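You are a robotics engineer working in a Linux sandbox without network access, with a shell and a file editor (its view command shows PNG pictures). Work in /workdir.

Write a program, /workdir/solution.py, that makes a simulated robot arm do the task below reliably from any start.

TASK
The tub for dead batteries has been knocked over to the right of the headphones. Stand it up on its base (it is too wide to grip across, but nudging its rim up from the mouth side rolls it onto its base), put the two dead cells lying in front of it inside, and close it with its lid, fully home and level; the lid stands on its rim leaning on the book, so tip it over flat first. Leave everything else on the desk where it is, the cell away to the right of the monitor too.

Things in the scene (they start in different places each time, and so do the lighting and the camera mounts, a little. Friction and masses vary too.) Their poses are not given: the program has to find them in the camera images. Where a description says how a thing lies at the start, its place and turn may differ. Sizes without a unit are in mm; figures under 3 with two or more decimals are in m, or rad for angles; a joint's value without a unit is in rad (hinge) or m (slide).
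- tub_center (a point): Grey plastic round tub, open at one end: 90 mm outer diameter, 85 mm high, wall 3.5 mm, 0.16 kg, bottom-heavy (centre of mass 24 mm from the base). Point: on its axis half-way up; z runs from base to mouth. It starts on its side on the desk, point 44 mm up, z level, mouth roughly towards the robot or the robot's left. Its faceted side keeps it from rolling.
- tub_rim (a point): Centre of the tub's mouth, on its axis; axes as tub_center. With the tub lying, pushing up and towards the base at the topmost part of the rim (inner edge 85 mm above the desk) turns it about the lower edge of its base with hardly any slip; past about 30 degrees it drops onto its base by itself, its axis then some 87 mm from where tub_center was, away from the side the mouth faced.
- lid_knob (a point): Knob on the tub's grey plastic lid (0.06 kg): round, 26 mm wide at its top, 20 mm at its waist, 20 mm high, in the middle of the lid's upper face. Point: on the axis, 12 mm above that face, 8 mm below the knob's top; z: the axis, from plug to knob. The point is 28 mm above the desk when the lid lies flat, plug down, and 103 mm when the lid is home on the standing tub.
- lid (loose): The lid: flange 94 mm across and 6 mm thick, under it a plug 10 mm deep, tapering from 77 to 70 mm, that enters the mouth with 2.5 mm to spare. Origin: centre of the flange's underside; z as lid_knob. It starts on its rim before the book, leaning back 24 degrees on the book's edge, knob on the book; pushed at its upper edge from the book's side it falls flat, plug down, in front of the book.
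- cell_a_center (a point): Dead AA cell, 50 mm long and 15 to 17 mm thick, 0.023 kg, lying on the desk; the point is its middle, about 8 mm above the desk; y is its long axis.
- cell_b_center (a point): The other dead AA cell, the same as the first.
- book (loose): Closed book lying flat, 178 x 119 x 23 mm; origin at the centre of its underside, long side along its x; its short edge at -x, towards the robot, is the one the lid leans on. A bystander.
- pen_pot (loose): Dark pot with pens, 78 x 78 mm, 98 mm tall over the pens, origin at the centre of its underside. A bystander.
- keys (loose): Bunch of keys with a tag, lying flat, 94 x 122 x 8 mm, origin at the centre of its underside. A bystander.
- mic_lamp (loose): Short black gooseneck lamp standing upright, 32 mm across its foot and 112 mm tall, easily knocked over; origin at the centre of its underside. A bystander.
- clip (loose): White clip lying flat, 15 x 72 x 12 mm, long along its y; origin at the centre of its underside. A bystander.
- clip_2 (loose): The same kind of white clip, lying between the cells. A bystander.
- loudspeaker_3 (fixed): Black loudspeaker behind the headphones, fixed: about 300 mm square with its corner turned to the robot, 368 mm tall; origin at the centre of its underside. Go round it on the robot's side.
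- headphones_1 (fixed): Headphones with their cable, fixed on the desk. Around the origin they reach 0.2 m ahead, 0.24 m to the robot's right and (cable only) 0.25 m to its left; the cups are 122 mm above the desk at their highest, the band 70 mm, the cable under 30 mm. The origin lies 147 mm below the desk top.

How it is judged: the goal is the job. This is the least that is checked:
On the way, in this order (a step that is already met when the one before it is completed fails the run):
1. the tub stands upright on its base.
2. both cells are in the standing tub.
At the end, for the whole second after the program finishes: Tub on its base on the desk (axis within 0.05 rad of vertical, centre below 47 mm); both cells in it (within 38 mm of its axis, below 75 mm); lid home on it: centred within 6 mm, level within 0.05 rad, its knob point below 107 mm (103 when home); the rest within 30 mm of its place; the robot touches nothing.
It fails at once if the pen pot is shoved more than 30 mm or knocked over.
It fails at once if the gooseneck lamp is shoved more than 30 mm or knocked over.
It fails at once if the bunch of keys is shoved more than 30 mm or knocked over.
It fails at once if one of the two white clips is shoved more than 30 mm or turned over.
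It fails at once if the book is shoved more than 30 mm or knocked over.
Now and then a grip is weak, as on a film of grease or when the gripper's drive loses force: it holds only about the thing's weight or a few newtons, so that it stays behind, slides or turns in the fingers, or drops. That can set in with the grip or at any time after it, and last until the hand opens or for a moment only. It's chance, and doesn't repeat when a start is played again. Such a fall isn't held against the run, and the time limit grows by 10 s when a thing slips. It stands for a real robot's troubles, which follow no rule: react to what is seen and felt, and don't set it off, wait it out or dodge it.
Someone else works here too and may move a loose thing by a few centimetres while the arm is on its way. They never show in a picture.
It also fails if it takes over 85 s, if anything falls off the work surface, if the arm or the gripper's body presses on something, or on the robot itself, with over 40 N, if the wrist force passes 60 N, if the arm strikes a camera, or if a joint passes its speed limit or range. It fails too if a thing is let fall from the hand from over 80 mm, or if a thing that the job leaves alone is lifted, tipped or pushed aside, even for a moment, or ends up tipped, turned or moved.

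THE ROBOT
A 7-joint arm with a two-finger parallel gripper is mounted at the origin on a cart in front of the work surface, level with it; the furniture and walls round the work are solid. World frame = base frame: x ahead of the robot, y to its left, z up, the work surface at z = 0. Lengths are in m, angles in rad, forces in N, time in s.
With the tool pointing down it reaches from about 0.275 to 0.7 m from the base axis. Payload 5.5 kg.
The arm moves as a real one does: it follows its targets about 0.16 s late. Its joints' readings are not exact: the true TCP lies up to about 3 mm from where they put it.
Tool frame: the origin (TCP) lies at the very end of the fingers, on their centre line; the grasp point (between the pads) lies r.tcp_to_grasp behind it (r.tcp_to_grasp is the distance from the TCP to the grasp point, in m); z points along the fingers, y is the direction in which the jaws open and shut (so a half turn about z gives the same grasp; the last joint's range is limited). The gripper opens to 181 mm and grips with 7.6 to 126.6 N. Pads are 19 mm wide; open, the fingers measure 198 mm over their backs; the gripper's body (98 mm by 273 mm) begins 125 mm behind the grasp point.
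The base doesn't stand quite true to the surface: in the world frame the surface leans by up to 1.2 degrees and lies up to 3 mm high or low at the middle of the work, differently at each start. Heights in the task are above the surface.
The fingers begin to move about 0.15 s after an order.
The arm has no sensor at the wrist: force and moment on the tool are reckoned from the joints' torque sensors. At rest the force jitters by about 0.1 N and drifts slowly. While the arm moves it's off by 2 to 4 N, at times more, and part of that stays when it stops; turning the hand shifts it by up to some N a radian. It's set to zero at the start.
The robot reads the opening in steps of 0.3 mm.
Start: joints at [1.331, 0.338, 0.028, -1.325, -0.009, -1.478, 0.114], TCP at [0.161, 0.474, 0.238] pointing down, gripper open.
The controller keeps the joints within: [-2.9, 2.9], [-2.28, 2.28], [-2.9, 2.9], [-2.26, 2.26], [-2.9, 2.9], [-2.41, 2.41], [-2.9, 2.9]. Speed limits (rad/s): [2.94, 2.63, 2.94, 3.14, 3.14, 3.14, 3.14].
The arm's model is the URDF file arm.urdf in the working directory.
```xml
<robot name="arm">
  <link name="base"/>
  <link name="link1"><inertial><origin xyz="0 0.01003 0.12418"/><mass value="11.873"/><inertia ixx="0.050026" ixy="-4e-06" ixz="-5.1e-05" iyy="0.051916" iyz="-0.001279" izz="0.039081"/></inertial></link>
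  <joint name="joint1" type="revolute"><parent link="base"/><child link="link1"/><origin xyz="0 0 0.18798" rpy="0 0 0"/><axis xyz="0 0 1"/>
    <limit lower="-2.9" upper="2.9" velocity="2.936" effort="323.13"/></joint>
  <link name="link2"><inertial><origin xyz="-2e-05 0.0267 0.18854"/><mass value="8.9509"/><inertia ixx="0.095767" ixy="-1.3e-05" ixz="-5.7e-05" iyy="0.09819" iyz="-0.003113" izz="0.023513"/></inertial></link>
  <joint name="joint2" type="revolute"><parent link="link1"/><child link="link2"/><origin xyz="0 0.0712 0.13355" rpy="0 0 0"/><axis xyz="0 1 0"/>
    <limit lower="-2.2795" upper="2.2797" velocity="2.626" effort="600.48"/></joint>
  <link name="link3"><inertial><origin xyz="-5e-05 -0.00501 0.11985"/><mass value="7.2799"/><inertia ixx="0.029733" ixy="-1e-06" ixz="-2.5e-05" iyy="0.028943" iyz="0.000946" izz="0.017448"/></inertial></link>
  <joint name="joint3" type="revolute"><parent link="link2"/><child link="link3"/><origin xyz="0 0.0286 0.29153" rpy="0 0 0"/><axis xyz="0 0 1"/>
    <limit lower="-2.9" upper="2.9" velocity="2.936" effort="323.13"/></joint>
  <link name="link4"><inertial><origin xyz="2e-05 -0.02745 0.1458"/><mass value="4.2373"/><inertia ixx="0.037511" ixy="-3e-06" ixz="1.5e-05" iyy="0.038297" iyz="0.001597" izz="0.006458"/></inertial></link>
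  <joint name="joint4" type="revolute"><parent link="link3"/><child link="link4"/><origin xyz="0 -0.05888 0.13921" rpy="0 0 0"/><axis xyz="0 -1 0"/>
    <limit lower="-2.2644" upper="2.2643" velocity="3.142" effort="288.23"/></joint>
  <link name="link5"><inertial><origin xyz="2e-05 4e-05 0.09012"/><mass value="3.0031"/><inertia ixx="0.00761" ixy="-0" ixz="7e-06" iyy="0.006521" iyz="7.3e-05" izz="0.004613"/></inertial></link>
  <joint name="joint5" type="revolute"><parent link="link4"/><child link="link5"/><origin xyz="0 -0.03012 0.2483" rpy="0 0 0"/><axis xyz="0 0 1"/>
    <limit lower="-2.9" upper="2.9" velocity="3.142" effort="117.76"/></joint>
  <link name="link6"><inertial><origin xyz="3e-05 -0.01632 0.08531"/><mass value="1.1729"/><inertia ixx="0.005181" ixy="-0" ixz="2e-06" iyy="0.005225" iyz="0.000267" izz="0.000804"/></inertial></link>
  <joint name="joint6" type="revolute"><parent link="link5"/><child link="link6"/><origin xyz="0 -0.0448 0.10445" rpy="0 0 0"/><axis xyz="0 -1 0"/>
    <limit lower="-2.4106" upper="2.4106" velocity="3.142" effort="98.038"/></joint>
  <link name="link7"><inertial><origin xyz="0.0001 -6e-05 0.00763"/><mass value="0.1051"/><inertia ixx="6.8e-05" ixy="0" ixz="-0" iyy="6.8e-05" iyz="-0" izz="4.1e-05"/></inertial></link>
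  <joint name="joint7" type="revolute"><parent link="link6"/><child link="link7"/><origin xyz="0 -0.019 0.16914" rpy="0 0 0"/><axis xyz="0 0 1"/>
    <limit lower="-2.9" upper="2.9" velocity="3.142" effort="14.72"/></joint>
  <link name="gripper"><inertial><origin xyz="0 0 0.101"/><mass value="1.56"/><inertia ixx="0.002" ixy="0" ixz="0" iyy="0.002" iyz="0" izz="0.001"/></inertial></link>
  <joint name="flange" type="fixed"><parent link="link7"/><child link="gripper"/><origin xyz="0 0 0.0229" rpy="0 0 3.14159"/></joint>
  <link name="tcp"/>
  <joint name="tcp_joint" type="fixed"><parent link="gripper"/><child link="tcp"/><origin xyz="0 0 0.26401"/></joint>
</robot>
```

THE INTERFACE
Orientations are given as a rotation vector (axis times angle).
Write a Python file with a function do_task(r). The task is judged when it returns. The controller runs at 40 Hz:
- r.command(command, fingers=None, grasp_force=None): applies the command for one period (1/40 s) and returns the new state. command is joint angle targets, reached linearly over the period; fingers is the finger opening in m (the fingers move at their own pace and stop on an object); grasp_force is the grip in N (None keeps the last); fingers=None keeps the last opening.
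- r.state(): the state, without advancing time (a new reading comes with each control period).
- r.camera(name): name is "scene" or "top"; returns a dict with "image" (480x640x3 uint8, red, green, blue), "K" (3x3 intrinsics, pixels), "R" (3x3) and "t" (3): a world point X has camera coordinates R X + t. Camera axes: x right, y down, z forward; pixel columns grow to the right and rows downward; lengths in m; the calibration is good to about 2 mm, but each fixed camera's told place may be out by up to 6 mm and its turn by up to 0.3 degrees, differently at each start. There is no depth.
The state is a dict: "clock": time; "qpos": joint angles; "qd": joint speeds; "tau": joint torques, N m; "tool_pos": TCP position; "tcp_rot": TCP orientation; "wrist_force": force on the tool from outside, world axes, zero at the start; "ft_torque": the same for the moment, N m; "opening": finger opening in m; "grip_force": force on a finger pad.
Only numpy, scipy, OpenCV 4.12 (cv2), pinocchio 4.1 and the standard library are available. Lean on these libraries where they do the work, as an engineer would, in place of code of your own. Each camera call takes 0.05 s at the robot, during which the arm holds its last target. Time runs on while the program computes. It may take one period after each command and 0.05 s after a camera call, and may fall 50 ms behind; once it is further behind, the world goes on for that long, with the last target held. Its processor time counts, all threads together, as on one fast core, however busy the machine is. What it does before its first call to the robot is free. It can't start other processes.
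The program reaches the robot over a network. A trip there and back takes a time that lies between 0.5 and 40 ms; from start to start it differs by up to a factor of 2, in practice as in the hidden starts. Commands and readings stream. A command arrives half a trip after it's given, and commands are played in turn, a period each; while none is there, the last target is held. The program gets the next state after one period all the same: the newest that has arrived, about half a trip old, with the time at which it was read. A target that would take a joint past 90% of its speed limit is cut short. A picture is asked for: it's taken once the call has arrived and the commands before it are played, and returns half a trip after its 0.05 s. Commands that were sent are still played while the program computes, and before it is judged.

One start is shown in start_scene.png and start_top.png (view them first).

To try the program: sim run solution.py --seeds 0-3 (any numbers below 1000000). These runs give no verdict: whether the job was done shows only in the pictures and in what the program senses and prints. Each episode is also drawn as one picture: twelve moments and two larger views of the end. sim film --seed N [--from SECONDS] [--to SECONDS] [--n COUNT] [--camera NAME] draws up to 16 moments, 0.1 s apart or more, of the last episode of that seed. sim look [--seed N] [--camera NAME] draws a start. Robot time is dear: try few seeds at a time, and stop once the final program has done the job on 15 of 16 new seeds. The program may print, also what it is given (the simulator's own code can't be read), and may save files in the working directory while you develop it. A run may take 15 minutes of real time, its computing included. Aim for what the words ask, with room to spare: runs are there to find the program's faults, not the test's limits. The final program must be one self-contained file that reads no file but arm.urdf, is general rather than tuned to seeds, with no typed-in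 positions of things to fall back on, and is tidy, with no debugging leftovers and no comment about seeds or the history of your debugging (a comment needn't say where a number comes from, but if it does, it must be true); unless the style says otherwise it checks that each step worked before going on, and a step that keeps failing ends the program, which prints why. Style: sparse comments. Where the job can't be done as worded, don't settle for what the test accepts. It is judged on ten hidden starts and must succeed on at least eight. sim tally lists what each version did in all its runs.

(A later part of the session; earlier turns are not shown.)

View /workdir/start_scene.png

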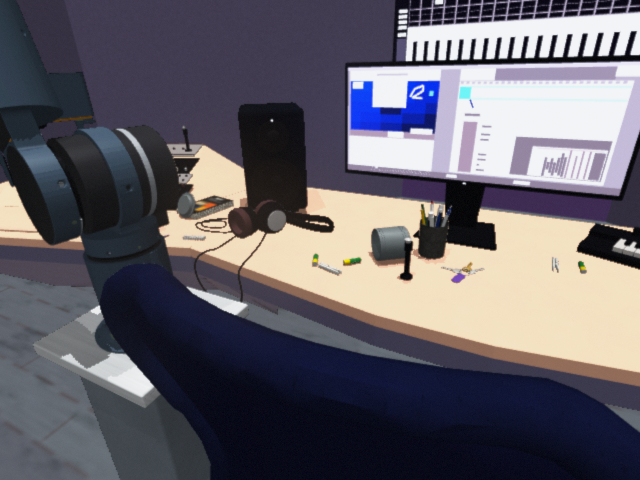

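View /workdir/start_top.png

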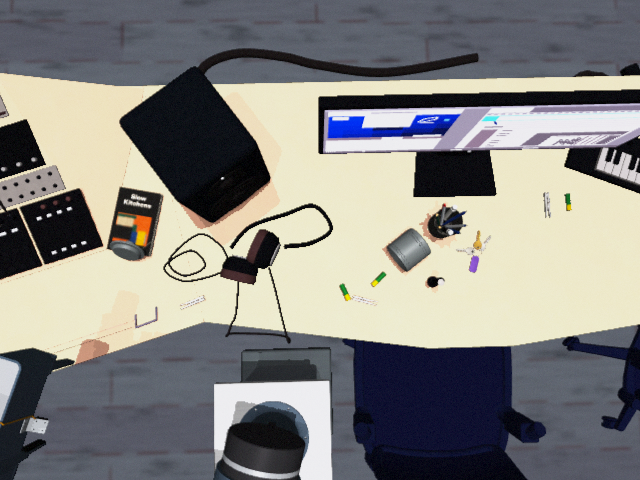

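```bash
cd /workdir && cp solution.py v16.py && wc -l solution.py && sed -n 1,560p solution.py
```

```bash
cd /workdir && sed -n 560,1200p solution.py
```

```text
1101 solution.py
"""Stand the battery tub up, put the two dead cells in it and close it with its lid."""
from dataclasses import dataclass
from itertools import product

import cv2
import numpy as np
import pinocchio as pin
from scipy import ndimage
from scipy.optimize import least_squares
from scipy.sparse import csgraph, coo_matrix

cv2.setNumThreads(1)

DT = 0.025
TRIES = 4
UP = np.array([0.0, 0.0, 1.0])

TUB_RADIUS, TUB_HEIGHT, TUB_LYING_Z = 0.045, 0.085, 0.044
TUB_LANDING, TUB_SKID = 0.087, 0.028
LID_RADIUS, FLANGE, PLUG, KNOB_WIDTH, LID_LEAN = 0.047, 0.006, 0.010, 0.026, np.radians(24)
CELL_LENGTH, CELL_WIDTH, CELL_AXIS_Z = 0.050, 0.016, 0.0075
PAD_WIDTH, FINGER_THICKNESS = 0.019, 0.0085
EMPTY = 0.008               # the fingers hold nothing below this opening

REACH = (0.275, 0.70)
MAX_TUB_X = 0.62            # leaves the hand's body room in front of the monitor
TRAVEL_Z, TRAVEL_RADIUS = 0.18, 0.36
MAP_X, MAP_Y, MAP_STEP = (0.15, 0.78), (-0.72, 0.62), 0.002


class Failure(Exception):
    pass


def heading(angle):
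    return np.array([np.cos(angle), np.sin(angle), 0.0])


def azimuth(p):
    return np.arctan2(p[1], p[0])


def nearest_turn(angle, reference):
    """The angle, give or take half turns, that is closest to the reference."""
    return reference + (angle - reference + np.pi / 2) % np.pi - np.pi / 2


def at_height(p, z):
    return np.array([p[0], p[1], z])


def apart(a, b):
    return np.hypot(a[0] - b[0], a[1] - b[1])


# ---------------------------------------------------------------- arm

def pose(p, yaw, lean=(0.0, 0.0)):
    """Tool pose: position, yaw of the downward tool, then a horizontal rotation vector."""
    return np.r_[p, yaw, lean[0], lean[1]]


def above(x, height):
    return x + np.r_[height * UP, 0.0, 0.0, 0.0]


def lean_towards(angle, tilt):
    return -tilt * heading(angle + np.pi / 2)


def tool_rotation(x):
    return pin.exp3(np.r_[x[4:], 0.0]) @ pin.exp3(x[3] * UP) @ np.diag([1.0, -1.0, -1.0])


class Arm:
    def __init__(self, robot, model):
        self.robot, self.model, self.data = robot, model, model.createData()
        self.tcp = model.getFrameId("tcp")
        self.state = robot.state()
        self.q = np.array(self.state["qpos"])
        frame = self.forward(self.q)
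        self.pose = pose(frame.translation, azimuth(frame.rotation[:, 0]))
        self.fingers, self.grip = self.state["opening"], 20.0
        self.last_held = self.state["tool_pos"]

    def forward(self, q):
        pin.framesForwardKinematics(self.model, self.data, q)
        return self.data.oMf[self.tcp]

    def inverse(self, x, q):
        """Joint angles for a pose, drawing joint 3 to zero; None if there are none."""
        rotation, q = tool_rotation(x), q.copy()
        for _ in range(40):
            frame = self.forward(q)
            error = np.r_[x[:3] - frame.translation, pin.log3(rotation @ frame.rotation.T), -q[2]]
            if np.abs(error).max() < 2e-5:
                return q if np.all(np.abs(q) < self.model.upperPositionLimit - 0.025) else None
            jacobian = pin.computeFrameJacobian(self.model, self.data, q, self.tcp, pin.LOCAL_WORLD_ALIGNED)
            jacobian = np.vstack([jacobian, np.eye(7)[2]])
            step = np.linalg.solve(jacobian.T @ jacobian + 1e-6 * np.eye(7), jacobian.T @ error)
            q += step / max(1.0, np.abs(step).max() / 0.4)
        return None

    def reaches(self, poses):
        return all(self.inverse(x, self.q) is not None for x in poses)

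    def plan(self, poses, speed):
        """Poses and joint targets, one per period, along a smoothed polyline."""
        knots = np.vstack([self.pose, *poses])
        legs = np.diff(knots, axis=0)
        spans = np.maximum.reduce([np.linalg.norm(legs[:, :3], axis=1) / speed, np.abs(legs[:, 3]) / 1.8,
                                   np.linalg.norm(legs[:, 4:], axis=1) / 1.0, np.full(len(legs), 1e-4)])
        window = np.hanning(20 if np.max(speed) > 0.15 else 10)
        window /= window.sum()
        while True:
            times = np.r_[0.0, np.cumsum(spans)]
            ticks = np.arange(3 - len(window), times[-1] / DT + len(window) - 1) * DT
            path = np.column_stack([np.convolve(np.interp(ticks, times, k), window, "valid") for k in knots.T])
            joints = [self.q]
            for x in path:
                joints.append(self.inverse(x, joints[-1]))
                if joints[-1] is None:
                    raise Failure(f"the arm cannot reach {x[:3].round(3)}")
            load = (np.abs(np.diff(joints[1:], axis=0)) / DT / self.model.velocityLimit).max()
            if load < 0.65:
                return path, joints[1:]
            spans *= load / 0.6

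    def step(self):
        self.state = self.robot.command(self.q, fingers=self.fingers, grasp_force=self.grip)
        if not self.empty():
            self.last_held = self.state["tool_pos"]

    def move(self, *poses, speed=0.4, fingers=None, guard=None, settle=0.001, holding=0.0):
        """Follow the poses at one speed or one per leg, then wait to be within `settle` of the last.

        With a guard (N), stop at a contact of that size against the motion and return False.
        Likewise stop if the fingers close to less than `holding`: the load has slipped.
        A new finger opening takes effect only at travelling height.
        """
        path, joints = self.plan(poses, np.asarray(speed))
        against = path[0, :3] - path[-1, :3]
        against /= np.linalg.norm(against) + 1e-9
        forces = [np.array(self.state["wrist_force"])] * 3
        for i in range(len(path) + (24 if settle else 0)):
            if i < len(path):
                self.pose, self.q = path[i], joints[i]
            elif (np.linalg.norm(self.state["tool_pos"] - self.pose[:3]) < settle
                  and np.abs(self.state["qd"]).max() < 30 * settle):
                break
            if fingers is not None and self.pose[2] > TRAVEL_Z - 0.025:
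                self.fingers = fingers
            self.step()
            if holding and self.state["opening"] < holding:
                self.wait(0.3)
                return False
            force = self.state["wrist_force"] - np.median(forces, axis=0)
            forces.append(np.array(self.state["wrist_force"]))
            if guard and (force @ against > guard or np.linalg.norm(force) > guard + 10):
                self.pose = np.r_[self.state["tool_pos"], self.pose[3:]]
                self.q = self.inverse(self.pose, self.q)
                self.wait(0.15)
                return False
        return True

    def recoil(self, gap):
        """End up this far above a contact. The joints stick under load, so go well past it first."""
        contact = self.pose
        self.move(above(contact, 0.012), speed=0.08, settle=0.002)
        self.move(above(contact, gap), speed=0.03)

    def raised_to(self, z):
        return above(self.pose, max(0.0, z - self.pose[2]))

    def wait(self, seconds):
        for _ in range(round(seconds / DT)):
            self.step()

    def set_fingers(self, opening, grip=None):
        """Drive the fingers until they stand still."""
        self.fingers, self.grip = opening, grip or self.grip
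        readings = []
        while len(readings) < 12 or (np.ptp(readings[-3:]) > 0.0005 and len(readings) < 70):
            self.step()
            readings.append(self.state["opening"])

    def holds(self, width):
        return abs(self.state["opening"] - width) < 0.007

    def empty(self):
        return self.state["opening"] < EMPTY

    def travel(self, target, fingers=None, settle=0.004):
        """Go to a pose over the top of things, on the robot's side of the loudspeaker."""
        start, end = self.raised_to(TRAVEL_Z), target.copy()
        end[2] = max(end[2], TRAVEL_Z)
        route = [start]
        if max(start[1], end[1]) > 0.0 and abs(azimuth(start) - azimuth(end)) > 0.5:
            for share in np.linspace(0.25, 0.75, 4):
                angle = (1 - share) * azimuth(start) + share * azimuth(end)
                yaw = (1 - share) * start[3] + share * end[3]
                route.append(pose(TRAVEL_RADIUS * heading(angle) + TRAVEL_Z * UP, yaw))
        self.move(*route, end, target, speed=0.5, fingers=fingers, settle=settle)
        if fingers is not None and abs(self.state["opening"] - fingers) > 0.003:
            self.set_fingers(fingers)


# ---------------------------------------------------------------- cameras

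GRID = np.stack(np.meshgrid(np.arange(*MAP_X, MAP_STEP), np.arange(*MAP_Y, MAP_STEP), indexing="ij"), -1)
GRID_RADIUS = np.linalg.norm(GRID, axis=-1)


def map_lookup(layer, points):
    index = (np.asarray(points)[..., :2] - GRID[0, 0]) / MAP_STEP
    flat = ndimage.map_coordinates(layer, index.reshape(-1, 2).T, order=1, mode="nearest")
    return flat.reshape(index.shape[:-1])


def disc(radius):
    size = 2 * round(radius / MAP_STEP) + 1
    return cv2.getStructuringElement(cv2.MORPH_ELLIPSE, (size, size))


def wider_than(mask, width):
    return cv2.morphologyEx(mask.astype(np.uint8), cv2.MORPH_OPEN, disc(width / 2)) > 0


def clearance(obstacles):
    return cv2.distanceTransform((~obstacles).astype(np.uint8), cv2.DIST_L2, 5) * MAP_STEP


def ramp(values, low, high):
    return np.clip((values - low) / (high - low), 0.0, 1.0)


def glare(image):
    """The uneven veil over a picture, interpolated from its darkest spots."""
    darkest = cv2.erode(cv2.blur(image, (3, 3)), np.ones((25, 25), np.uint8))[4::8, 4::8].astype(float)
    weight = np.exp(-darkest.max(axis=2) / 12)
    veil = cv2.GaussianBlur(darkest * weight[..., None], (0, 0), 4) / cv2.GaussianBlur(weight, (0, 0), 4)[..., None]
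    return cv2.resize(np.minimum(veil, 90).astype(np.float32), image.shape[1::-1])


class View:
    """One picture with its projection and the colour cues taken from it."""

    def __init__(self, camera, shot):
        self.camera, self.K, self.R, self.t = camera, shot["K"], shot["R"], shot["t"]
        image = shot["image"].astype(np.float32)
        veil = glare(image)
        self.rgb = (image - veil) * (255 / (255 - veil))
        red, green, blue = cv2.split(np.maximum(self.rgb, 1.0))
        desk = self.sample(self.rgb, self.project(np.insert(GRID[::10, ::10], 2, 0.0, axis=-1))).reshape(-1, 3)
        desk = desk[desk[:, 0] > 150]
        level, tint = float(np.median(desk[:, 0])), float(np.median(desk[:, 2] / desk[:, 0]))
        top, bottom = cv2.max(cv2.max(red, green), blue), cv2.min(cv2.min(red, green), blue)
        neutral = (blue / red - tint) / (1 - tint)      # 0 on the lit desk, 1 on grey and white
        warm = red - 0.6 * blue                         # high on the desk, lit or shaded
        sheen = ramp(neutral, 0.25, 0.7) * ramp(top, 120, 170)
        self.warm = warm * (1 - 0.6 * sheen)
        self.cell = (green - (red + blue) / 2) / (green + 25)       # high on green and on yellow
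        self.grey = (ramp((top - bottom) / (top + 10), 0.35, 0.23) * ramp(top, 32, 58)
                     * np.maximum(ramp(top, 190, 160), sheen))
        self.level, self.tint = level, tint
        # Each of these steps up from the thing to its background.
        self.cues = {"desk": self.warm, "grey": 60 * (1 - self.grey),
                     "cell": 60 * (1 - np.maximum(ramp(self.cell, 0.06, 0.26), ramp(warm, 60, 40)))}

    def project(self, points, correction=None):
        c = self.camera.correction if correction is None else correction
        turn = self.K @ pin.exp3(c[:3])
        p = points @ (turn @ self.R).T + (turn @ self.t + self.K @ c[3:])
        return p[..., :2] / p[..., 2:]

    def sample(self, layer, pixels):
        return cv2.remap(layer, pixels.astype(np.float32), None, cv2.INTER_LINEAR, borderMode=cv2.BORDER_REPLICATE)

    def on_plane(self, layer, z):
        """The layer resampled on the map grid, as if all it shows lay at height z."""
        corners = np.array([[0, 0], [0, 100], [100, 0], [100, 100]], np.float32)
        world = np.c_[GRID[0, 0] + corners[:, ::-1] * MAP_STEP, np.full(4, z)]
        warp = cv2.getPerspectiveTransform(corners, self.project(world).astype(np.float32))
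        return cv2.warpPerspective(layer, warp, GRID.shape[1::-1], flags=cv2.INTER_LINEAR | cv2.WARP_INVERSE_MAP)


class Camera:
    """A fixed camera whose told pose is corrected from sightings of the fingertips."""
    SPREAD = np.full(6, 0.004)

    def __init__(self, robot, name):
        self.robot, self.name = robot, name
        self.correction, self.sightings = np.zeros(6), []

    def shoot(self):
        return View(self, self.robot.camera(self.name))

    def calibrate(self, view, state):
        tip, rotation = np.array(state["tool_pos"]), pin.exp3(np.array(state["tcp_rot"]))
        shifts = np.array(list(product(np.linspace(-0.012, 0.012, 3), repeat=2))) @ view.R[:2]
        fits = [fit_outline(FINGERTIPS, lambda x: (rotation, x), tip + shift, tip, np.full(3, 0.02), [view])
                for shift in shifts]
        best = max(fits, key=lambda fit: fit.support)
        if best.support < 0.75:
            return False
        self.sightings.append((tip, view.project(best.x)))

        def residuals(c):
            return np.r_[np.ravel([(view.project(p, c) - pixel) / 0.3 for p, pixel in self.sightings]),
                         c / self.SPREAD]

        self.correction = least_squares(residuals, self.correction, x_scale=self.SPREAD).x
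        return True


class Desk:
    """The desk's plane, estimated from the heights measured on it so far."""

    def __init__(self):
        self.information = np.diag(np.array([0.004, 0.012, 0.012]) ** -2.0)
        self.evidence = np.zeros(3)

    @staticmethod
    def basis(p):
        return np.array([1.0, p[0] - np.mean(REACH), p[1]])

    def add(self, p, z, error):
        b = self.basis(p) / error
        self.information += np.outer(b, b)
        self.evidence += b * z / error

    def z(self, p):
        return self.basis(p) @ np.linalg.solve(self.information, self.evidence)


# ---------------------------------------------------------------- outline fitting

def frustum(*rings):
    a = np.linspace(0, 2 * np.pi, 36, endpoint=False)
    return np.vstack([np.c_[r * np.cos(a), r * np.sin(a), np.full(len(a), z)] for r, z in rings])


def closed_fingers(*sections):
    return np.array([[sx * PAD_WIDTH / 2, sy * half, -back]
                     for half, back in sections for sx in (-1, 1) for sy in (-1, 1)])


# A shape is a list of convex parts, each with whether its own outline is looked for.
TUB = [(frustum((TUB_RADIUS, -TUB_HEIGHT / 2), (TUB_RADIUS, TUB_HEIGHT / 2)), True)]
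CELL = [(frustum((0.007, -0.0245), (0.007, 0.0245)), True)]
LID = [(frustum((LID_RADIUS, 0.0), (LID_RADIUS, FLANGE)), True),
       (frustum((0.0385, 0.0), (0.035, -PLUG)), True),
       (frustum((0.010, FLANGE), (KNOB_WIDTH / 2, FLANGE + 0.020)), True)]
LID_ON_TUB = LID + [(frustum((TUB_RADIUS, -TUB_HEIGHT), (TUB_RADIUS, 0.0)), False)]
COVERED_TUB = TUB + [(frustum((0.055, TUB_HEIGHT / 2 - 0.005), (0.055, TUB_HEIGHT / 2 + 0.02)), False)]
FINGERTIPS = [(closed_fingers((0.0075, 0.0), (0.0095, 0.025)), True),
              (closed_fingers((0.0100, 0.025), (0.016, 0.10)) * [1.2, 1.2, 1.0], False)]


def upright(x):
    return np.eye(3), x


def tilted(x):
    return pin.exp3(np.r_[x[3:], 0.0]), x[:3]


def lying(x):
    """x[3] is the heading of the shape's z axis."""
    return pin.exp3(x[3] * UP) @ pin.exp3(np.array([0.0, np.pi / 2, 0.0])), x[:3]


def leaning(x):
    return pin.exp3(x[3] * UP) @ pin.exp3(np.array([0.0, np.pi / 2 + LID_LEAN, 0.0])), x[:3]


@dataclass
class Fit:
    x: np.ndarray
    support: float      # share of the outline that lies on an edge in the pictures


def outline(shape, rotation, origin, view):
    """Points along the shape's silhouette, in its own frame, and their outward image normals."""
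    pixels = [view.project(part @ rotation.T + origin).astype(np.float32) for part, _ in shape]
    hulls = [cv2.convexHull(p, returnPoints=False)[:, 0] for p in pixels]
    points, normals = [], []
    for i, (part, wanted) in enumerate(shape):
        if not wanted:
            continue
        loop = np.r_[hulls[i], hulls[i][0]]
        sides = np.diff(pixels[i][loop], axis=0)
        lengths = np.linalg.norm(sides, axis=1) + 1e-9
        ends = np.r_[0.0, np.cumsum(lengths)]
        along = np.arange(0.3, ends[-1], min(2.0, ends[-1] / 50))
        side = np.searchsorted(ends, along) - 1
        share = ((along - ends[side]) / lengths[side])[:, None]
        body = (1 - share) * part[loop[side]] + share * part[loop[side + 1]]
        spots = pixels[i][loop[side]] + share * sides[side]
        keep = np.ones(len(side), bool)
        for j in set(range(len(shape))) - {i}:
            other = pixels[j][hulls[j]]
            keep &= [cv2.pointPolygonTest(other, spot, True) < -0.3 for spot in spots.tolist()]
        points.append(body[keep])
        normals.append((sides[side, ::-1] * [1, -1] / lengths[side, None])[keep])
    return np.vstack(points), np.vstack(normals)


def find_edges(view, pixels, normals, span, cue):
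    """Offset along each normal to the step from the thing to its background, and whether there is one."""
    offsets = np.arange(-span - 1, span + 1.01, 0.5)
    spots = pixels[:, None] + offsets[None, :, None] * normals[:, None]
    profile = view.sample(view.cues[cue], spots)
    rise = (profile[:, 3:] - profile[:, :-3]) * ramp(profile[:, :-3], 85, 60)
    middles = (offsets[3:] + offsets[:-3]) / 2
    peak = middles[np.argmax(rise * (1 - 0.3 * np.abs(middles) / span), axis=1)]
    weight = np.maximum(np.diff(profile, axis=1), 0) ** 2
    centres = (offsets[1:] + offsets[:-1]) / 2
    weight *= np.abs(centres - peak[:, None]) < 1.3
    return (weight @ centres) / (weight.sum(axis=1) + 1e-6), rise.max(axis=1) > 20


def fit_outline(shape, placement, start, prior, spread, views, cue="desk"):
    """Adjust the placement's parameters until the shape's outline lies on edges in the views."""
    x = np.array(start, float)
    for span in (5, 4, 3, 2, 2):
        rows, misses = [np.diag(1 / spread)], [(prior - x) / spread]
        hits = []
        frames = [placement(x + d) for d in np.vstack([np.zeros(len(x)), 1e-4 * np.eye(len(x))])]
        for view in views:
            body, normals = outline(shape, *frames[0], view)
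            pixels = view.project(np.array([body @ rotation.T + origin for rotation, origin in frames]))
            offset, found = find_edges(view, pixels[0], normals, span, cue)
            weight = found / np.sqrt(1 + (offset / (0.12 * span ** 2)) ** 2)
            rows.append(((pixels[1:] - pixels[0]) * normals).sum(axis=2).T / 1e-4 * weight[:, None])
            misses.append(offset * weight)
            hits.append(found & (np.abs(offset) < 0.9))
        x += np.linalg.lstsq(np.vstack(rows), np.concatenate(misses), rcond=None)[0]
    return Fit(x, np.concatenate(hits).mean())


def best_fit(shape, placement, starts, spread, views, cue="desk"):
    fits = [fit_outline(shape, placement, x, x, np.array(spread), views, cue) for x in starts]
    return max(fits, key=lambda fit: fit.support, default=Fit(None, 0.0))


# ---------------------------------------------------------------- finding things

def grey_patches(view, z, radius, region):
    """Centres of the grey patches of about this radius that stand out most from their surroundings."""
    grey = view.on_plane(view.grey, z)
    inner, outer = round(1.5 * radius / MAP_STEP) | 1, round(0.17 / MAP_STEP) | 1
    score = (cv2.blur(grey, (inner, inner)) - cv2.blur(grey, (outer, outer))) * region
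    score *= (GRID[..., 0] > REACH[0]) & (GRID_RADIUS < REACH[1] + 0.05)
    patches = []
    while len(patches) < 3 and score.max() > 0.3:
        near = np.linalg.norm(GRID - GRID.reshape(-1, 2)[score.argmax()], axis=-1) < 0.06
        patches.append(np.average(GRID[near], axis=0, weights=grey[near]))
        score[near] = 0
    return patches


@dataclass
class Tub:
    centre: np.ndarray
    mouth: float = None     # heading of the mouth while it lies

    @property
    def standing(self):
        return self.mouth is None


def find_tub(top, scene, desk, last):
    patches = grey_patches(top, TUB_LYING_Z, TUB_RADIUS, GRID[..., 1] < 0.0)
    if last is not None:
        patches.append(last.centre[:2])
    options = []
    for patch in patches:
        centre = np.r_[patch, desk.z(patch) + TUB_LYING_Z]
        for placement, x in [(upright, centre)] + [(lying, np.r_[centre, a]) for a in np.arange(6) * np.pi / 6]:
            spread = [0.02, 0.02, 0.005, 0.5][:len(x)]
            plan = best_fit(TUB, placement, [x], spread, [top])
            if plan.support > 0.5:
                side = best_fit(TUB, placement, [plan.x], spread, [scene])
                options.append((plan.support + side.support, placement, plan.x, spread))
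    if not options:
        raise Failure("the tub is not to be seen")
    _, placement, x, spread = max(options, key=lambda option: option[0])
    both = best_fit(TUB, placement, [x], spread, [top, scene])
    x = both.x if both.support > 0.6 else x
    # The outline is the same from either end; the mouth faces the robot or its left.
    return Tub(x) if placement is upright else Tub(x[:3], nearest_turn(x[3], 0.75 * np.pi))


def follow(view, shape, placement, x):
    """Where a thing has slid to since it was at x, from one view that may show only part of it."""
    spread = [0.02, 0.02, 1e-4, 0.1][:len(x)]
    fit = best_fit(shape, placement, [x], spread, [view])
    if fit.support < 0.7:
        ring = [reach * heading(2 * np.pi * i / n) for reach, n in ((0.022, 6), (0.044, 10)) for i in range(n)]
        other = best_fit(shape, placement, [np.r_[x[:3] + d, x[3:]] for d in ring], spread, [view])
        if other.support > fit.support + 0.1:
            fit = other
    return fit.x[:3] if fit.support > 0.3 else x[:3]


def follow_tub(view, tub):
    if tub.standing:
        return follow(view, TUB, upright, tub.centre)
    return follow(view, TUB, lying, np.r_[tub.centre, tub.mouth])


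@dataclass
class Cell:
    centre: np.ndarray
    axis: float


def cell_colour(view, z):
    layer = view.on_plane(view.cell, z)
    return layer - max(0.0, np.median(layer[(GRID_RADIUS < REACH[1]) & (GRID[..., 0] > REACH[0])]))


def find_cells(top, desk, tub):
    """The cells that lie on the desk within reach, nearest to the robot first."""
    z = desk.z(tub.centre) + CELL_AXIS_Z
    colour = cell_colour(top, z)
    outside = np.linalg.norm(GRID - tub.centre[:2], axis=-1) > TUB_RADIUS
    labels, _ = ndimage.label((colour > 0.13) & outside & (GRID_RADIUS < REACH[1]) & (GRID[..., 1] < 0.25))
    rgb = top.on_plane(top.rgb, z)
    cells = []
    for label, box in enumerate(ndimage.find_objects(labels), 1):
        inside = labels[box] == label
        if inside.sum() * MAP_STEP ** 2 < 0.4 * CELL_LENGTH * CELL_WIDTH:
            continue
        points, weights = GRID[box][inside], np.minimum(colour[box][inside], 0.25)
        green = np.mean(rgb[box][inside][:, 1] > 1.3 * rgb[box][inside][:, 0])
        variances, axes = np.linalg.eigh(np.cov(points.T, aweights=weights))
        width, length = np.sqrt(12 * variances)
        if 0.035 < length < 0.065 and 0.009 < width < 0.024 and 0.25 < green < 0.9:
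            centre = np.average(points, axis=0, weights=weights)
            cells.append(Cell(np.r_[centre, z], azimuth(axes[:, 1])))
    return sorted(cells, key=lambda cell: np.hypot(*cell.centre[:2]))


def cell_pixel(view, centre):
    """Centroid of the cell-coloured pixels around where the centre should appear, or None."""
    u, v = view.project(centre).round().astype(int)
    patch = view.cell[v - 12:v + 13, u - 18:u + 19]
    weights = ramp(patch - max(0.0, np.median(patch)), 0.11, 0.2)
    if weights.sum() < 10:
        return None
    return np.array(ndimage.center_of_mass(weights))[::-1] + [u - 18, v - 12]


def triangulate(cell, top, scene):
    """The cell's centre from its outline in both views, or None if they disagree."""
    starts = [np.r_[cell.centre + dz * UP, cell.axis] for dz in (0.0, -0.005, 0.005)]
    fit = best_fit(CELL, lying, starts, [0.003, 0.003, 0.01, 0.1], [top, scene], cue="cell")
    return fit.x[:3] if fit.support > 0.7 and apart(fit.x, cell.centre) < 0.004 else None
```

```text
    return fit.x[:3] if fit.support > 0.7 and apart(fit.x, cell.centre) < 0.004 else None


def cells_in_tub(top, tub):
    """How many cells' worth of their colour shows through the mouth."""
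    colour = top.on_plane(top.cell, tub.centre[2] + TUB_HEIGHT / 2)
    inside = np.linalg.norm(GRID - tub.centre[:2], axis=-1) < TUB_RADIUS - 0.003
    return np.sum(colour[inside] > 0.14) * MAP_STEP ** 2 / (CELL_LENGTH * CELL_WIDTH)


def find_fallen_lid(top, scene, desk, tub):
    """Centre and tilt of the lid if it lies plug down on the desk, flat or propped on something low."""
    beside_tub = np.linalg.norm(GRID - tub.centre[:2], axis=-1) > 0.08
    starts = [np.r_[p, desk.z(p) + PLUG] for p in grey_patches(top, PLUG + FLANGE, LID_RADIUS, beside_tub)]
    flat = best_fit(LID, upright, starts, [0.02, 0.02, 1e-4], [top])
    if flat.support < 0.2 or apart(flat.x, tub.centre) < 0.075:
        return None
    level = np.r_[flat.x, 0.0, 0.0]
    if flat.support > 0.9:
        return level
    starts = [np.r_[flat.x + 0.012 * UP, 0.3 * heading(a)[:2]] for a in np.arange(6) * np.pi / 3]
    propped = best_fit(LID, tilted, starts, [0.01, 0.01, 0.01, 0.2, 0.2], [top, scene])
    as_level = best_fit(LID, tilted, [level], [0.01, 0.01, 0.004, 1e-3, 1e-3], [top, scene])
    if propped.support > max(0.65, as_level.support + 0.2) and 0.1 < np.linalg.norm(propped.x[3:]) < 0.6:
        return propped.x
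    return level if flat.support > 0.6 else None


def find_leaning_lid(top, desk):
    """Centre of the flange's underside and the heading towards the book."""
    height = LID_RADIUS * np.cos(LID_LEAN) + FLANGE * np.sin(LID_LEAN)
    patches = grey_patches(top, height, 0.028, GRID[..., 1] > 0.2)
    starts = [np.r_[p, desk.z(p) + height, a] for p in patches for a in (-0.6, -0.3, 0.0, 0.3)]
    fit = best_fit(LID, leaning, starts, [0.02, 0.02, 1e-4, 0.5], [top], cue="grey")
    return fit.x if fit.support > 0.55 else None


def find_lid_on_tub(top, scene, tub):
    """The lid's centre and tilt, and how far its highest edge is from home, or None if it isn't on the tub."""
    rim = tub.centre + TUB_HEIGHT / 2 * UP
    starts = [np.r_[rim + d, 0.0, 0.0] for d in [0 * UP] + [0.012 * heading(a) + 0.005 * UP for a in range(6)]]
    fit = best_fit(LID_ON_TUB, tilted, starts, [0.01, 0.01, 0.01, 0.1, 0.1], [top, scene])
    if fit.support < 0.5 or fit.x[2] < rim[2] - 0.006 or cells_in_tub(top, tub) > 0.3:
        return None
    return fit.x, fit.x[2] - rim[2] + LID_RADIUS * np.linalg.norm(fit.x[3:])


class Clutter:
    """Distances on the map: to anything, to what may be tall (dark or bulky), and to that less the cables."""

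    def __init__(self, top, z, ignore):
        red, green, blue = cv2.split(np.maximum(top.on_plane(top.rgb, z), 1.0))
        level, tint = top.level, top.tint
        bare = ((red > 0.42 * level) & (blue / red < tint + 0.25 * (1 - tint)) & (blue / red > 0.28)
                & (green / red < 1.08) & (green / red > 0.64))
        things = cv2.blur((~bare & ~ignore).astype(np.float32), (3, 3)) > 0.4
        dark = (np.maximum(red, green) < 0.36 * level) & (green < 1.4 * red + 10) & ~ignore
        bulky = wider_than(things, 0.036)
        thicker_than_cable = dark & (cv2.blur(dark.astype(np.float32), (7, 7)) > 0.56)
        self.free, self.free_above = clearance(things), clearance(dark | bulky)
        self.free_over_cables = clearance(wider_than(thicker_than_cable, 0.004) | bulky)


def footprint(view, shape, rotation, origin, z, margin):
    """The part of the map at height z that the shape covers in the view."""
    mask = np.zeros(view.warm.shape, np.float32)
    for part, _ in shape:
        hull = cv2.convexHull(view.project(part @ rotation.T + origin).round().astype(np.int32))
        cv2.fillConvexPoly(mask, hull, 1.0)
    return cv2.dilate((view.on_plane(mask, z) > 0.5).astype(np.uint8), disc(margin)) > 0


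# ---------------------------------------------------------------- planning

def landing_margin(clutter, centres, mouth):
    """Room to spare for rolling a tub that lies at the centres onto its base."""
    out = heading(mouth)[:2]
    near, landing, far, hand = (centres - ahead * out for ahead in
                                (TUB_LANDING / 2, TUB_LANDING, TUB_LANDING + TUB_SKID, -0.07))
    return np.minimum.reduce([
        map_lookup(clutter.free, near) - TUB_RADIUS + 0.01,
        map_lookup(clutter.free, landing) - TUB_RADIUS,
        map_lookup(clutter.free, far) - TUB_RADIUS,
        map_lookup(clutter.free_above, far) - TUB_RADIUS - 0.012,
        map_lookup(clutter.free_above, hand) - 0.02,
        REACH[1] + 0.015 - np.linalg.norm(far, axis=-1),
        MAX_TUB_X + 0.015 - far[..., 0],
        np.linalg.norm(hand, axis=-1) - REACH[0] - 0.04])


def roomier_place(clutter, tub):
    """A nearby place and heading from which the tub can be stood up freely."""
    centres = GRID[::4, ::4].reshape(-1, 2)
    centres = centres[np.linalg.norm(centres - tub.centre[:2], axis=1) < 0.18]
    way = np.linspace(tub.centre[:2], centres, 6)[1:]
    room = np.minimum.reduce([map_lookup(clutter.free, centres) - 0.05,
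                              map_lookup(clutter.free_above, centres) - 0.062,
                              map_lookup(clutter.free_above, way).min(axis=0) - 0.035])
    options = []
    for turn in np.radians([0, -15, 15, -30, 30, -45, 45]):
        if abs(tub.mouth + turn - 0.75 * np.pi) > np.radians(60) and turn:
            continue
        margin = np.minimum(room, landing_margin(clutter, centres, tub.mouth + turn))
        score = (np.minimum(margin, 0.035) - 0.08 * np.linalg.norm(centres - tub.centre[:2], axis=1)
                 - 0.008 * abs(turn))
        best = score.argmax()
        options.append((score[best], margin[best], centres[best], tub.mouth + turn))
    _, margin, centre, mouth = max(options, key=lambda option: option[0])
    if margin < 0.015:
        raise Failure("there is no room on the desk to stand the tub up")
    return centre, mouth


def tub_grasp(clutter, tub):
    """Where along its axis to hold the lying tub, and the hand's turn: across it, or else end to end."""
    def room(grasp):
        along, turn = grasp
        side = (TUB_RADIUS + 0.019) * heading(tub.mouth + turn + np.pi / 2)
        return map_lookup(clutter.free_above, tub.centre + along * heading(tub.mouth) + [side, -side]).min()

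    grasps = [(along, 0.0) for along in (-0.012, 0.0, -0.025, 0.012, 0.025)] + [(0.0, np.pi / 2)]
    best = max(grasps, key=lambda grasp: min(room(grasp), 0.03))
    if room(best) < 0.016:
        raise Failure("there is no room for the fingers beside the tub")
    return best


def nudge_path(tub, tilt):
    """Fingertips just inside the top of the mouth, then along the arc of that point of the rim."""
    forward = -heading(tub.mouth)
    pivot = tub.centre + forward * TUB_HEIGHT / 2 - TUB_LYING_Z * UP
    rim = np.array([-TUB_HEIGHT, 0.083])
    finger = np.sin(tilt) * forward - np.cos(tilt) * UP
    face = np.cos(tilt) * forward + np.sin(tilt) * UP
    tips = []
    for angle in np.radians(np.arange(0, 43, 6)):
        along, up = np.array([[np.cos(angle), np.sin(angle)], [-np.sin(angle), np.cos(angle)]]) @ rim
        tips.append(pivot + along * forward + up * UP + 0.016 * finger - PAD_WIDTH / 2 * face)
    yaw = azimuth(forward)
    return [pose(p, yaw, lean_towards(yaw, tilt)) for p in [tips[0] - 0.02 * forward] + tips]


def cell_grasp(clutter, cell):
    """Grasp point, yaw and opening that leave the fingers the most room."""
    pad = np.array(list(product(np.linspace(-0.5, 0.5, 5) * PAD_WIDTH, np.linspace(0, 1, 4))))
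    across = product([0.0], [CELL_WIDTH], (0.0, -0.006, 0.006, -0.012, 0.012, -0.017, 0.017))
    endways = product([np.pi / 2], [CELL_LENGTH], (0.0, -0.004, 0.004))
    options = []
    for (turn, width, slide), gap, shift in product([*across, *endways], (0.012, 0.009, 0.006, 0.004),
                                                    (0.0, -0.003, 0.003)):
        along, jaw = heading(cell.axis + turn), heading(cell.axis + turn + np.pi / 2)
        point = cell.centre + slide * along + shift * jaw
        depth = width / 2 + pad[:, 1:] * (gap + FINGER_THICKNESS)
        swept = point + pad[:, :1] * along + np.array([depth * jaw, -depth * jaw])
        room = min(map_lookup(clutter.free, swept).min(), map_lookup(clutter.free_over_cables, swept).min() - 0.005)
        score = min(room, gap - abs(shift) + 0.002) - 0.15 * abs(slide) - 0.005 * bool(turn)
        options.append((score, room, point, cell.axis + turn, width, width + 2 * gap))
    _, room, point, yaw, width, opening = max(options, key=lambda option: option[0])
    if room < 0.002:
        raise Failure("there is no room for the fingers beside the cell")
    return point, nearest_turn(yaw, azimuth(point)), width, opening


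def low_route(clutter, start, end):
    """A way over the desk that keeps the lid clear of tall things and of the edge, or None."""
    points, room = GRID[::5, ::5], clutter.free_over_cables[::5, ::5]
    cost = 1 + 30 * ramp(room, 0.09, 0.04) ** 2 + 30 * (np.abs(GRID_RADIUS[::5, ::5] - np.mean(REACH)) > 0.2)
    cost += 1000 * (room < 0.03)
    node = np.arange(room.size).reshape(room.shape)
    pairs = [(node[1:], node[:-1]), (node[:, 1:], node[:, :-1]),
             (node[1:, 1:], node[:-1, :-1]), (node[1:, :-1], node[:-1, 1:])]
    a, b = (np.concatenate([pair[i].ravel() for pair in pairs]) for i in (0, 1))
    points, cost = points.reshape(-1, 2), cost.ravel()
    graph = coo_matrix(((cost[a] + cost[b]) * np.linalg.norm(points[a] - points[b], axis=1), (a, b)),
                       shape=(room.size, room.size))
    first, last = (np.linalg.norm(points - p[:2], axis=1).argmin() for p in (start, end))
    _, previous = csgraph.dijkstra(graph, directed=False, indices=last, return_predecessors=True)
    chain = [first]
    while chain[-1] != last:
        chain.append(previous[chain[-1]])
    route = ndimage.gaussian_filter1d(points[chain], 2.0, axis=0, mode="nearest")
    under_way = np.linalg.norm(route - start[:2], axis=1) > 0.06
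    return route if np.all(map_lookup(clutter.free_over_cables, route[under_way]) > LID_RADIUS + 0.005) else None


# ---------------------------------------------------------------- the job

class Job:
    TUB_YAW = -0.3      # turns the hand's narrow side to the monitor

    def __init__(self, robot, model):
        self.arm = Arm(robot, model)
        self.cameras = [Camera(robot, "top"), Camera(robot, "scene")]
        self.desk = Desk()
        self.top = self.scene = self.tub = None
        self.doubted = []

    def run(self):
        self.calibrate()
        self.stand_tub()
        self.stow_cells()
        self.close_tub()

    def note(self, text):
        print(f"{self.arm.state['clock']:5.1f} s  {text}")

    def look(self):
        self.top, self.scene = (camera.shoot() for camera in self.cameras)

    def glance(self):
        return self.cameras[1].shoot()

    def look_from_right(self):
        """Draw the hand back, out of both views of the desk."""
        self.arm.travel(pose(0.28 * heading(-0.7) + TRAVEL_Z * UP, 0.0), settle=0.02)
        self.look()

    def look_from_left(self, settle=0.02):
        """Wait beside the lid, slanted so that the fingertips show from above."""
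        self.arm.travel(pose(0.56 * heading(0.96) + 0.15 * UP, 0.0, lean_towards(0.0, 0.55)), 0.0, settle)
        self.look()

    def calibrate(self):
        """Show the cameras the fingertips against bare desk, at either end of the work."""
        self.look_from_left(settle=0.0015)
        if not self.cameras[0].calibrate(self.top, self.arm.state):
            self.note("the fingertips do not show on the left: calibrating on the right alone")
        around = np.array(list(product((-0.02, 0.0, 0.02), repeat=3)))

        def backdrop(x):
            points = x[:3] - 0.012 * tool_rotation(x)[:, 2] + around
            return min(np.sort(view.sample(view.warm, view.project(points)[None])[0])[:6].mean()
                       for view in (self.top, self.scene))

        poses = [pose((x, y, z), -np.pi / 2, lean_towards(-np.pi / 2, 0.8)) for x, y, z in
                 product((0.41, 0.435, 0.46), np.linspace(-0.40, -0.25, 7), (0.145, 0.17))]
        pending = self.cameras
        for _ in range(TRIES):
            target = max(poses, key=backdrop)
            self.arm.travel(target, fingers=0.0, settle=0.0015)
            pending = [camera for camera in pending if not camera.calibrate(camera.shoot(), self.arm.state)]
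            if not pending:
                return
            poses = [x for x in poses if apart(x, target) > 0.04]
        raise Failure("the cameras do not show the fingertips")

    def worth_another_look(self, place):
        """A thing seems to have left its place; believe that once for each place."""
        if any(apart(place, earlier) < 0.004 for earlier in self.doubted):
            return False
        self.doubted.append(place)
        self.note("something has been moved: looking again")
        return True

    def locate_tub(self):
        self.tub = find_tub(self.top, self.scene, self.desk, self.tub)
        middle = TUB_HEIGHT / 2 if self.tub.standing else TUB_LYING_Z
        self.desk.add(self.tub.centre, self.tub.centre[2] - middle, 0.002)

    def tub_shift(self, view):
        """How far the tub has gone since the last look, or zeros if that is within the noise."""
        now = follow_tub(view, self.tub)
        shift = at_height(now - follow_tub(self.scene, self.tub), 0.0)
        return shift if np.linalg.norm(shift) > 0.005 else np.zeros(3)

    def stand_tub(self):
        for _ in range(TRIES + 2):
            self.locate_tub()
            tub = self.tub
            if tub.standing:
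                self.note("the tub stands")
                return
            z = self.desk.z(tub.centre)
            own = footprint(self.top, TUB, *lying(np.r_[tub.centre, tub.mouth]), z, 0.008)
            clutter = Clutter(self.top, z, own)
            if landing_margin(clutter, tub.centre[None, :2], tub.mouth)[0] > 0.012:
                self.nudge_tub()
            else:
                self.shift_tub(clutter)
            self.look_from_right()
        raise Failure("the tub will not stand up")

    def shift_tub(self, clutter):
        arm, tub = self.arm, self.tub
        self.note("no room for the tub to land: shifting it first")
        centre, mouth = roomier_place(clutter, tub)
        along, turn = tub_grasp(clutter, tub)
        yaw = nearest_turn(tub.mouth + turn, azimuth(tub.centre))
        level = tub.centre[2] - 0.014
        hold = pose(at_height(tub.centre + along * heading(tub.mouth), level), yaw)
        level += self.desk.z(centre) - self.desk.z(tub.centre)
        place = pose(at_height(centre, level) + along * heading(mouth), yaw + mouth - tub.mouth)
        arm.travel(above(hold, 0.08), fingers=2 * TUB_RADIUS + 0.024)
        if self.tub_shift(self.glance()).any() and self.worth_another_look(tub.centre):
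            return
        if not arm.move(hold, speed=0.09, guard=7, settle=0.003):
            self.note("the fingers came down on something")
            return
        arm.set_fingers(0.0, grip=14)
        firm = arm.state["opening"] - 0.0015
        if not arm.holds(TUB_HEIGHT if turn else 2 * TUB_RADIUS):
            self.note("the tub is not between the fingers")
        elif (arm.move(above(hold, 0.026), speed=0.1, settle=0.004, holding=firm)
              and arm.move(above(place, 0.026), speed=0.15, settle=0.004, holding=firm)):
            arm.move(above(place, 0.008), above(place, 0.003), speed=(0.05, 0.012), guard=4, settle=0.002, holding=firm)
        else:
            self.note("the tub slipped in the fingers")
        arm.set_fingers(2 * TUB_RADIUS + 0.02)
        arm.move(above(arm.pose, 0.06), speed=0.15, settle=None)

    def nudge_tub(self):
        arm = self.arm
        paths = (nudge_path(self.tub, np.radians(tilt)) for tilt in (15, 8, 0))
        path = next((path for path in paths if arm.reaches(path)), None)
        if path is None:
            raise Failure("the tub's rim is out of reach")
        arm.travel(above(path[0], 0.045), fingers=0.014)
        if self.tub_shift(self.glance()).any() and self.worth_another_look(self.tub.centre):
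            return
        if arm.move(path[0], speed=0.09, guard=7, settle=0.003):
            arm.move(*path[1:], speed=0.06, guard=12, settle=0.003)

    def stow_cells(self):
        delivered = 0
        for _ in range(TRIES + 2):
            cells = find_cells(self.top, self.desk, self.tub)
            inside = cells_in_tub(self.top, self.tub)
            if not cells:
                if inside > 1.3 or (delivered >= 2 and inside > 0.3):
                    self.note("both cells are in the tub")
                    return
                raise Failure("a cell is neither on the desk within reach nor in the tub")
            for cell in cells:
                centre = triangulate(cell, self.top, self.scene)
                if centre is not None:
                    cell.centre = centre
                    self.desk.add(centre, centre[2] - CELL_AXIS_Z, 0.0015)
            for cell in cells:
                grip = self.pick_cell(cell)
                placed = grip and self.put_cell(*grip)
                if placed or (grip and apart(self.arm.last_held, self.tub.centre) < TUB_RADIUS):
                    delivered += 1
                if not placed:
                    self.look_from_right()
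                    break
            else:
                self.look_from_left()
            self.locate_tub()
            if not self.tub.standing:
                raise Failure("the tub has fallen over again")
        raise Failure("the cells will not go into the tub")

    def pick_cell(self, cell):
        """Returns the width it is held by and how far its middle lies along the pads, or None."""
        arm, z = self.arm, self.desk.z(cell.centre)
        own = footprint(self.top, CELL, *lying(np.r_[cell.centre, cell.axis]), z + 0.006, 0.005)
        point, yaw, width, opening = cell_grasp(Clutter(self.top, z + 0.006, own), cell)
        arm.travel(pose(at_height(point, z + 0.045), yaw), fingers=opening)
        before, now = cell_pixel(self.scene, cell.centre), cell_pixel(self.glance(), cell.centre)
        gone = before is not None and (now is None or np.linalg.norm((now - before) * [1, 2]) > 2.0)
        if gone and self.worth_another_look(cell.centre):
            return None
        # The desk is stiff: the last millimetres are slow enough for the guard to act in time.
        steps = [pose(at_height(point, z + dz), yaw) for dz in (0.022, 0.007, 0.004)]
        if not arm.move(*steps, speed=(0.07, 0.035, 0.008), guard=4):
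            if arm.pose[2] > z + 0.008:
                self.note("the fingers came down on something")
                return None
            arm.recoil(0.003)
        arm.set_fingers(0.0, grip=20)
        if not arm.holds(width):
            self.note("the cell is not between the fingers")
            arm.set_fingers(max(opening, arm.state["opening"] + 0.008))
            return None
        arm.move(above(arm.pose, 0.02), speed=0.08, settle=None)
        return width, (cell.centre - point) @ heading(yaw)

    def put_cell(self, width, offset):
        arm, floor = self.arm, self.desk.z(self.tub.centre)
        middle = self.tub.centre - 0.7 * offset * heading(self.TUB_YAW)
        # The fingers thicken upwards, so a cell held by its ends cannot be taken as deep.
        release = floor + (0.028 if width == CELL_WIDTH else 0.06)
        for _ in range(TRIES):
            over = pose(at_height(middle, floor + 0.14), self.TUB_YAW)
            if not arm.empty():
                arm.move(arm.raised_to(over[2]), over, speed=0.4, settle=0.005, holding=EMPTY)
            if not arm.empty():
                over[:3] += self.tub_shift(self.glance())
                inside = np.r_[over[:2], release, over[3:]]
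                arm.move(over, above(inside, 0.025), inside, speed=(0.1, 0.11, 0.05),
                         guard=6, settle=0.003, holding=EMPTY)
            if arm.empty():
                self.note("the cell slipped from the fingers")
                return False
            if arm.pose[2] < floor + 0.075:
                arm.set_fingers(arm.state["opening"] + 0.007)
                arm.move(arm.raised_to(floor + 0.08), speed=0.15, settle=None)
                return True
        raise Failure("something keeps the cell from entering the tub")

    def close_tub(self):
        tipped = False
        for _ in range(TRIES + 3):
            state, lid = self.locate_lid(tipped)
            if state == "home":
                self.note("the lid is home")
                return
            self.note(f"the lid is {state}")
            if state == "leaning on the book":
                self.tip_lid(lid[:3], lid[3])
            else:
                tipped = True
                self.fit_lid(lid)
            if self.arm.pose[1] > 0.2:
                self.look_from_left()
            else:
                self.look_from_right()
        raise Failure("the lid will not go home")

    def locate_lid(self, tipped):
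        if (lid := find_fallen_lid(self.top, self.scene, self.desk, self.tub)) is not None:
            self.locate_tub()
            return "on the desk", lid
        if not tipped and (lid := find_leaning_lid(self.top, self.desk)) is not None:
            return "leaning on the book", lid
        centre = follow(self.scene, COVERED_TUB, upright, self.tub.centre)
        if apart(centre, self.tub.centre) > 0.01:
            self.tub.centre = centre
        if tipped and (found := find_lid_on_tub(self.top, self.scene, self.tub)) is not None:
            lid, proud = found
            return "home" if proud < 0.006 else "askew on the tub", lid
        raise Failure("the lid is not seen on the tub, against the book or plug down on the desk")

    def tip_lid(self, centre, back):
        """Draw the lid's upper edge away from the book with two fingers."""
        arm, out = self.arm, -heading(back)
        foot = at_height(centre + LID_RADIUS * np.sin(LID_LEAN) * out, self.desk.z(centre))
        start, middle, end = (pose(foot + ahead * out + z * UP, back, lean_towards(back, 0.15))
                              for ahead, z in ((-0.072, 0.066), (-0.050, 0.066), (0.012, 0.076)))
        arm.travel(above(start, 0.04), fingers=0.018)
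        if arm.move(start, speed=0.08, guard=7, settle=0.003):
            arm.move(middle, end, speed=0.07, guard=12, settle=0.003)

    def fit_lid(self, lid):
        arm = self.arm
        hang = self.pick_lid(lid)
        if hang is None:
            return
        arm.move(above(arm.pose, 0.025), speed=0.08, settle=None)
        if not arm.empty():
            over = pose(self.tub.centre + (TUB_HEIGHT / 2 + 0.034 + hang) * UP, self.TUB_YAW)
            self.carry_lid(lid, over, hang)
        if not arm.empty():
            self.seat_lid(hang)
        if arm.empty():
            self.note("the lid slipped from the fingers")
        arm.set_fingers(0.045)
        arm.move(above(arm.pose, 0.02), speed=0.1, settle=None)

    def pick_lid(self, lid):
        """Grip the knob; returns how far the flange's underside hangs below the fingertips, or None."""
        arm, centre, tilt = self.arm, lid[:3], lid[3:]
        hang, askew = FLANGE + 0.006, np.linalg.norm(tilt) > 0.1
        if askew:
            yaw = nearest_turn(azimuth(tilt) + np.pi / 2, azimuth(centre))
            lean = next((share * tilt for share in (1.0, 0.7, 0.4)
                         if arm.reaches([pose(centre + hang * UP, yaw, share * tilt)])), np.zeros(2))
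            axis = tilted(lid)[0][:, 2]
        else:
            # With the hand turned this way the top camera sees past it to the lid.
            yaw, lean, axis = azimuth(centre) + np.pi / 4, np.zeros(2), UP
        grip = pose(centre + hang * axis, yaw, lean)
        back = np.r_[-tool_rotation(grip)[:, 2], 0.0, 0.0, 0.0]
        arm.travel(grip + 0.04 * back, fingers=0.056)
        if not askew:
            now = follow(self.cameras[0].shoot(), LID, upright, centre)
            if apart(now, centre) > 0.005:
                self.note("the lid has been moved: following it")
                grip[:2] = now[:2]
                arm.move(grip + 0.04 * back, speed=0.1, settle=0.002)
        if not arm.move(grip + 0.024 * back, grip + 0.009 * back, grip, speed=(0.05, 0.022, 0.01), guard=4):
            if arm.pose[2] > grip[2] + 0.008:
                self.note("the fingers came down on something")
                return None
            arm.recoil(hang - FLANGE)
        arm.set_fingers(0.0, grip=12)
        if arm.holds(KNOB_WIDTH) and not askew:
            # A second grip at right angles centres the knob along the pads too.
            arm.set_fingers(0.046)
            arm.move(pose(arm.pose[:3], yaw - np.pi / 2), settle=0.0015)
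            arm.set_fingers(0.0)
        if arm.holds(KNOB_WIDTH):
            return hang
        self.note("the knob is not between the fingers")
        if arm.empty():
            self.desk.add(centre, self.desk.z(centre) - 0.008, 0.003)
        arm.set_fingers(max(0.056, arm.state["opening"] + 0.008))
        return None

    def carry_lid(self, lid, over, hang):
        """Carry it low where there is a way, rising only just before the tub."""
        arm, tub, z = self.arm, self.tub, self.desk.z(lid)
        if apart(lid, over) < 0.06:
            arm.move(arm.raised_to(over[2]), over, speed=0.1, settle=0.003)
            return
        own = (footprint(self.top, LID, *tilted(lid), z, 0.008)
               | footprint(self.top, TUB, *upright(tub.centre), z, 0.008))
        route = low_route(Clutter(self.top, z, own), lid, tub.centre) if apart(lid, over) > 0.2 else None
        if route is None:
            arm.travel(over)
            return
        low = np.array([self.desk.z(p) + hang + PLUG + 0.048 for p in route])
        heights = low + (over[2] - low) * ramp(np.linalg.norm(route - over[:2], axis=1), 0.22, 0.135)
        yaws = np.linspace(arm.pose[3], over[3], len(route))
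        poses = [pose(at_height(p, h), yaw) for p, h, yaw in zip(route, heights, yaws)]
        arm.move(arm.raised_to(heights[0]), *poses[2:-2], over, speed=0.3, settle=0.004, holding=EMPTY)

    def seat_lid(self, hang):
        """Lower the plug into the mouth, feeling around if it lands on the rim."""
        arm = self.arm
        view = self.glance()
        self.tub.centre = self.tub.centre + self.tub_shift(view)
        tip = np.array(arm.state["tool_pos"])
        starts = [tip - (hang + dz) * UP for dz in (0.0, -0.007, 0.007)]
        held = best_fit(LID, upright, starts, [0.002, 0.002, 0.01], [view])
        hang, doubt = (tip[2] - held.x[2], 0.002) if held.support > 0.4 else (hang, 0.008)
        home = self.tub.centre + (TUB_HEIGHT / 2 + hang) * UP
        for offset in [0 * UP] + [0.005 * heading(a) for a in np.arange(4) * np.pi / 2]:
            spot = pose(home + offset, self.TUB_YAW)
            clear = above(spot, PLUG + 0.004 + doubt)
            arm.move(arm.raised_to(clear[2]), clear, speed=0.06, settle=0.0012)
            arm.move(above(spot, 0.004), above(spot, -doubt), speed=(0.018, 0.008), guard=3.5)
            if arm.pose[2] < home[2] + 0.004 + doubt or arm.empty():
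                return


def do_task(r):
    job = Job(r, pin.buildModelFromUrdf("arm.urdf"))
    try:
        job.run()
    except Failure as failure:
        print(f"Stopped: {failure}.")
```

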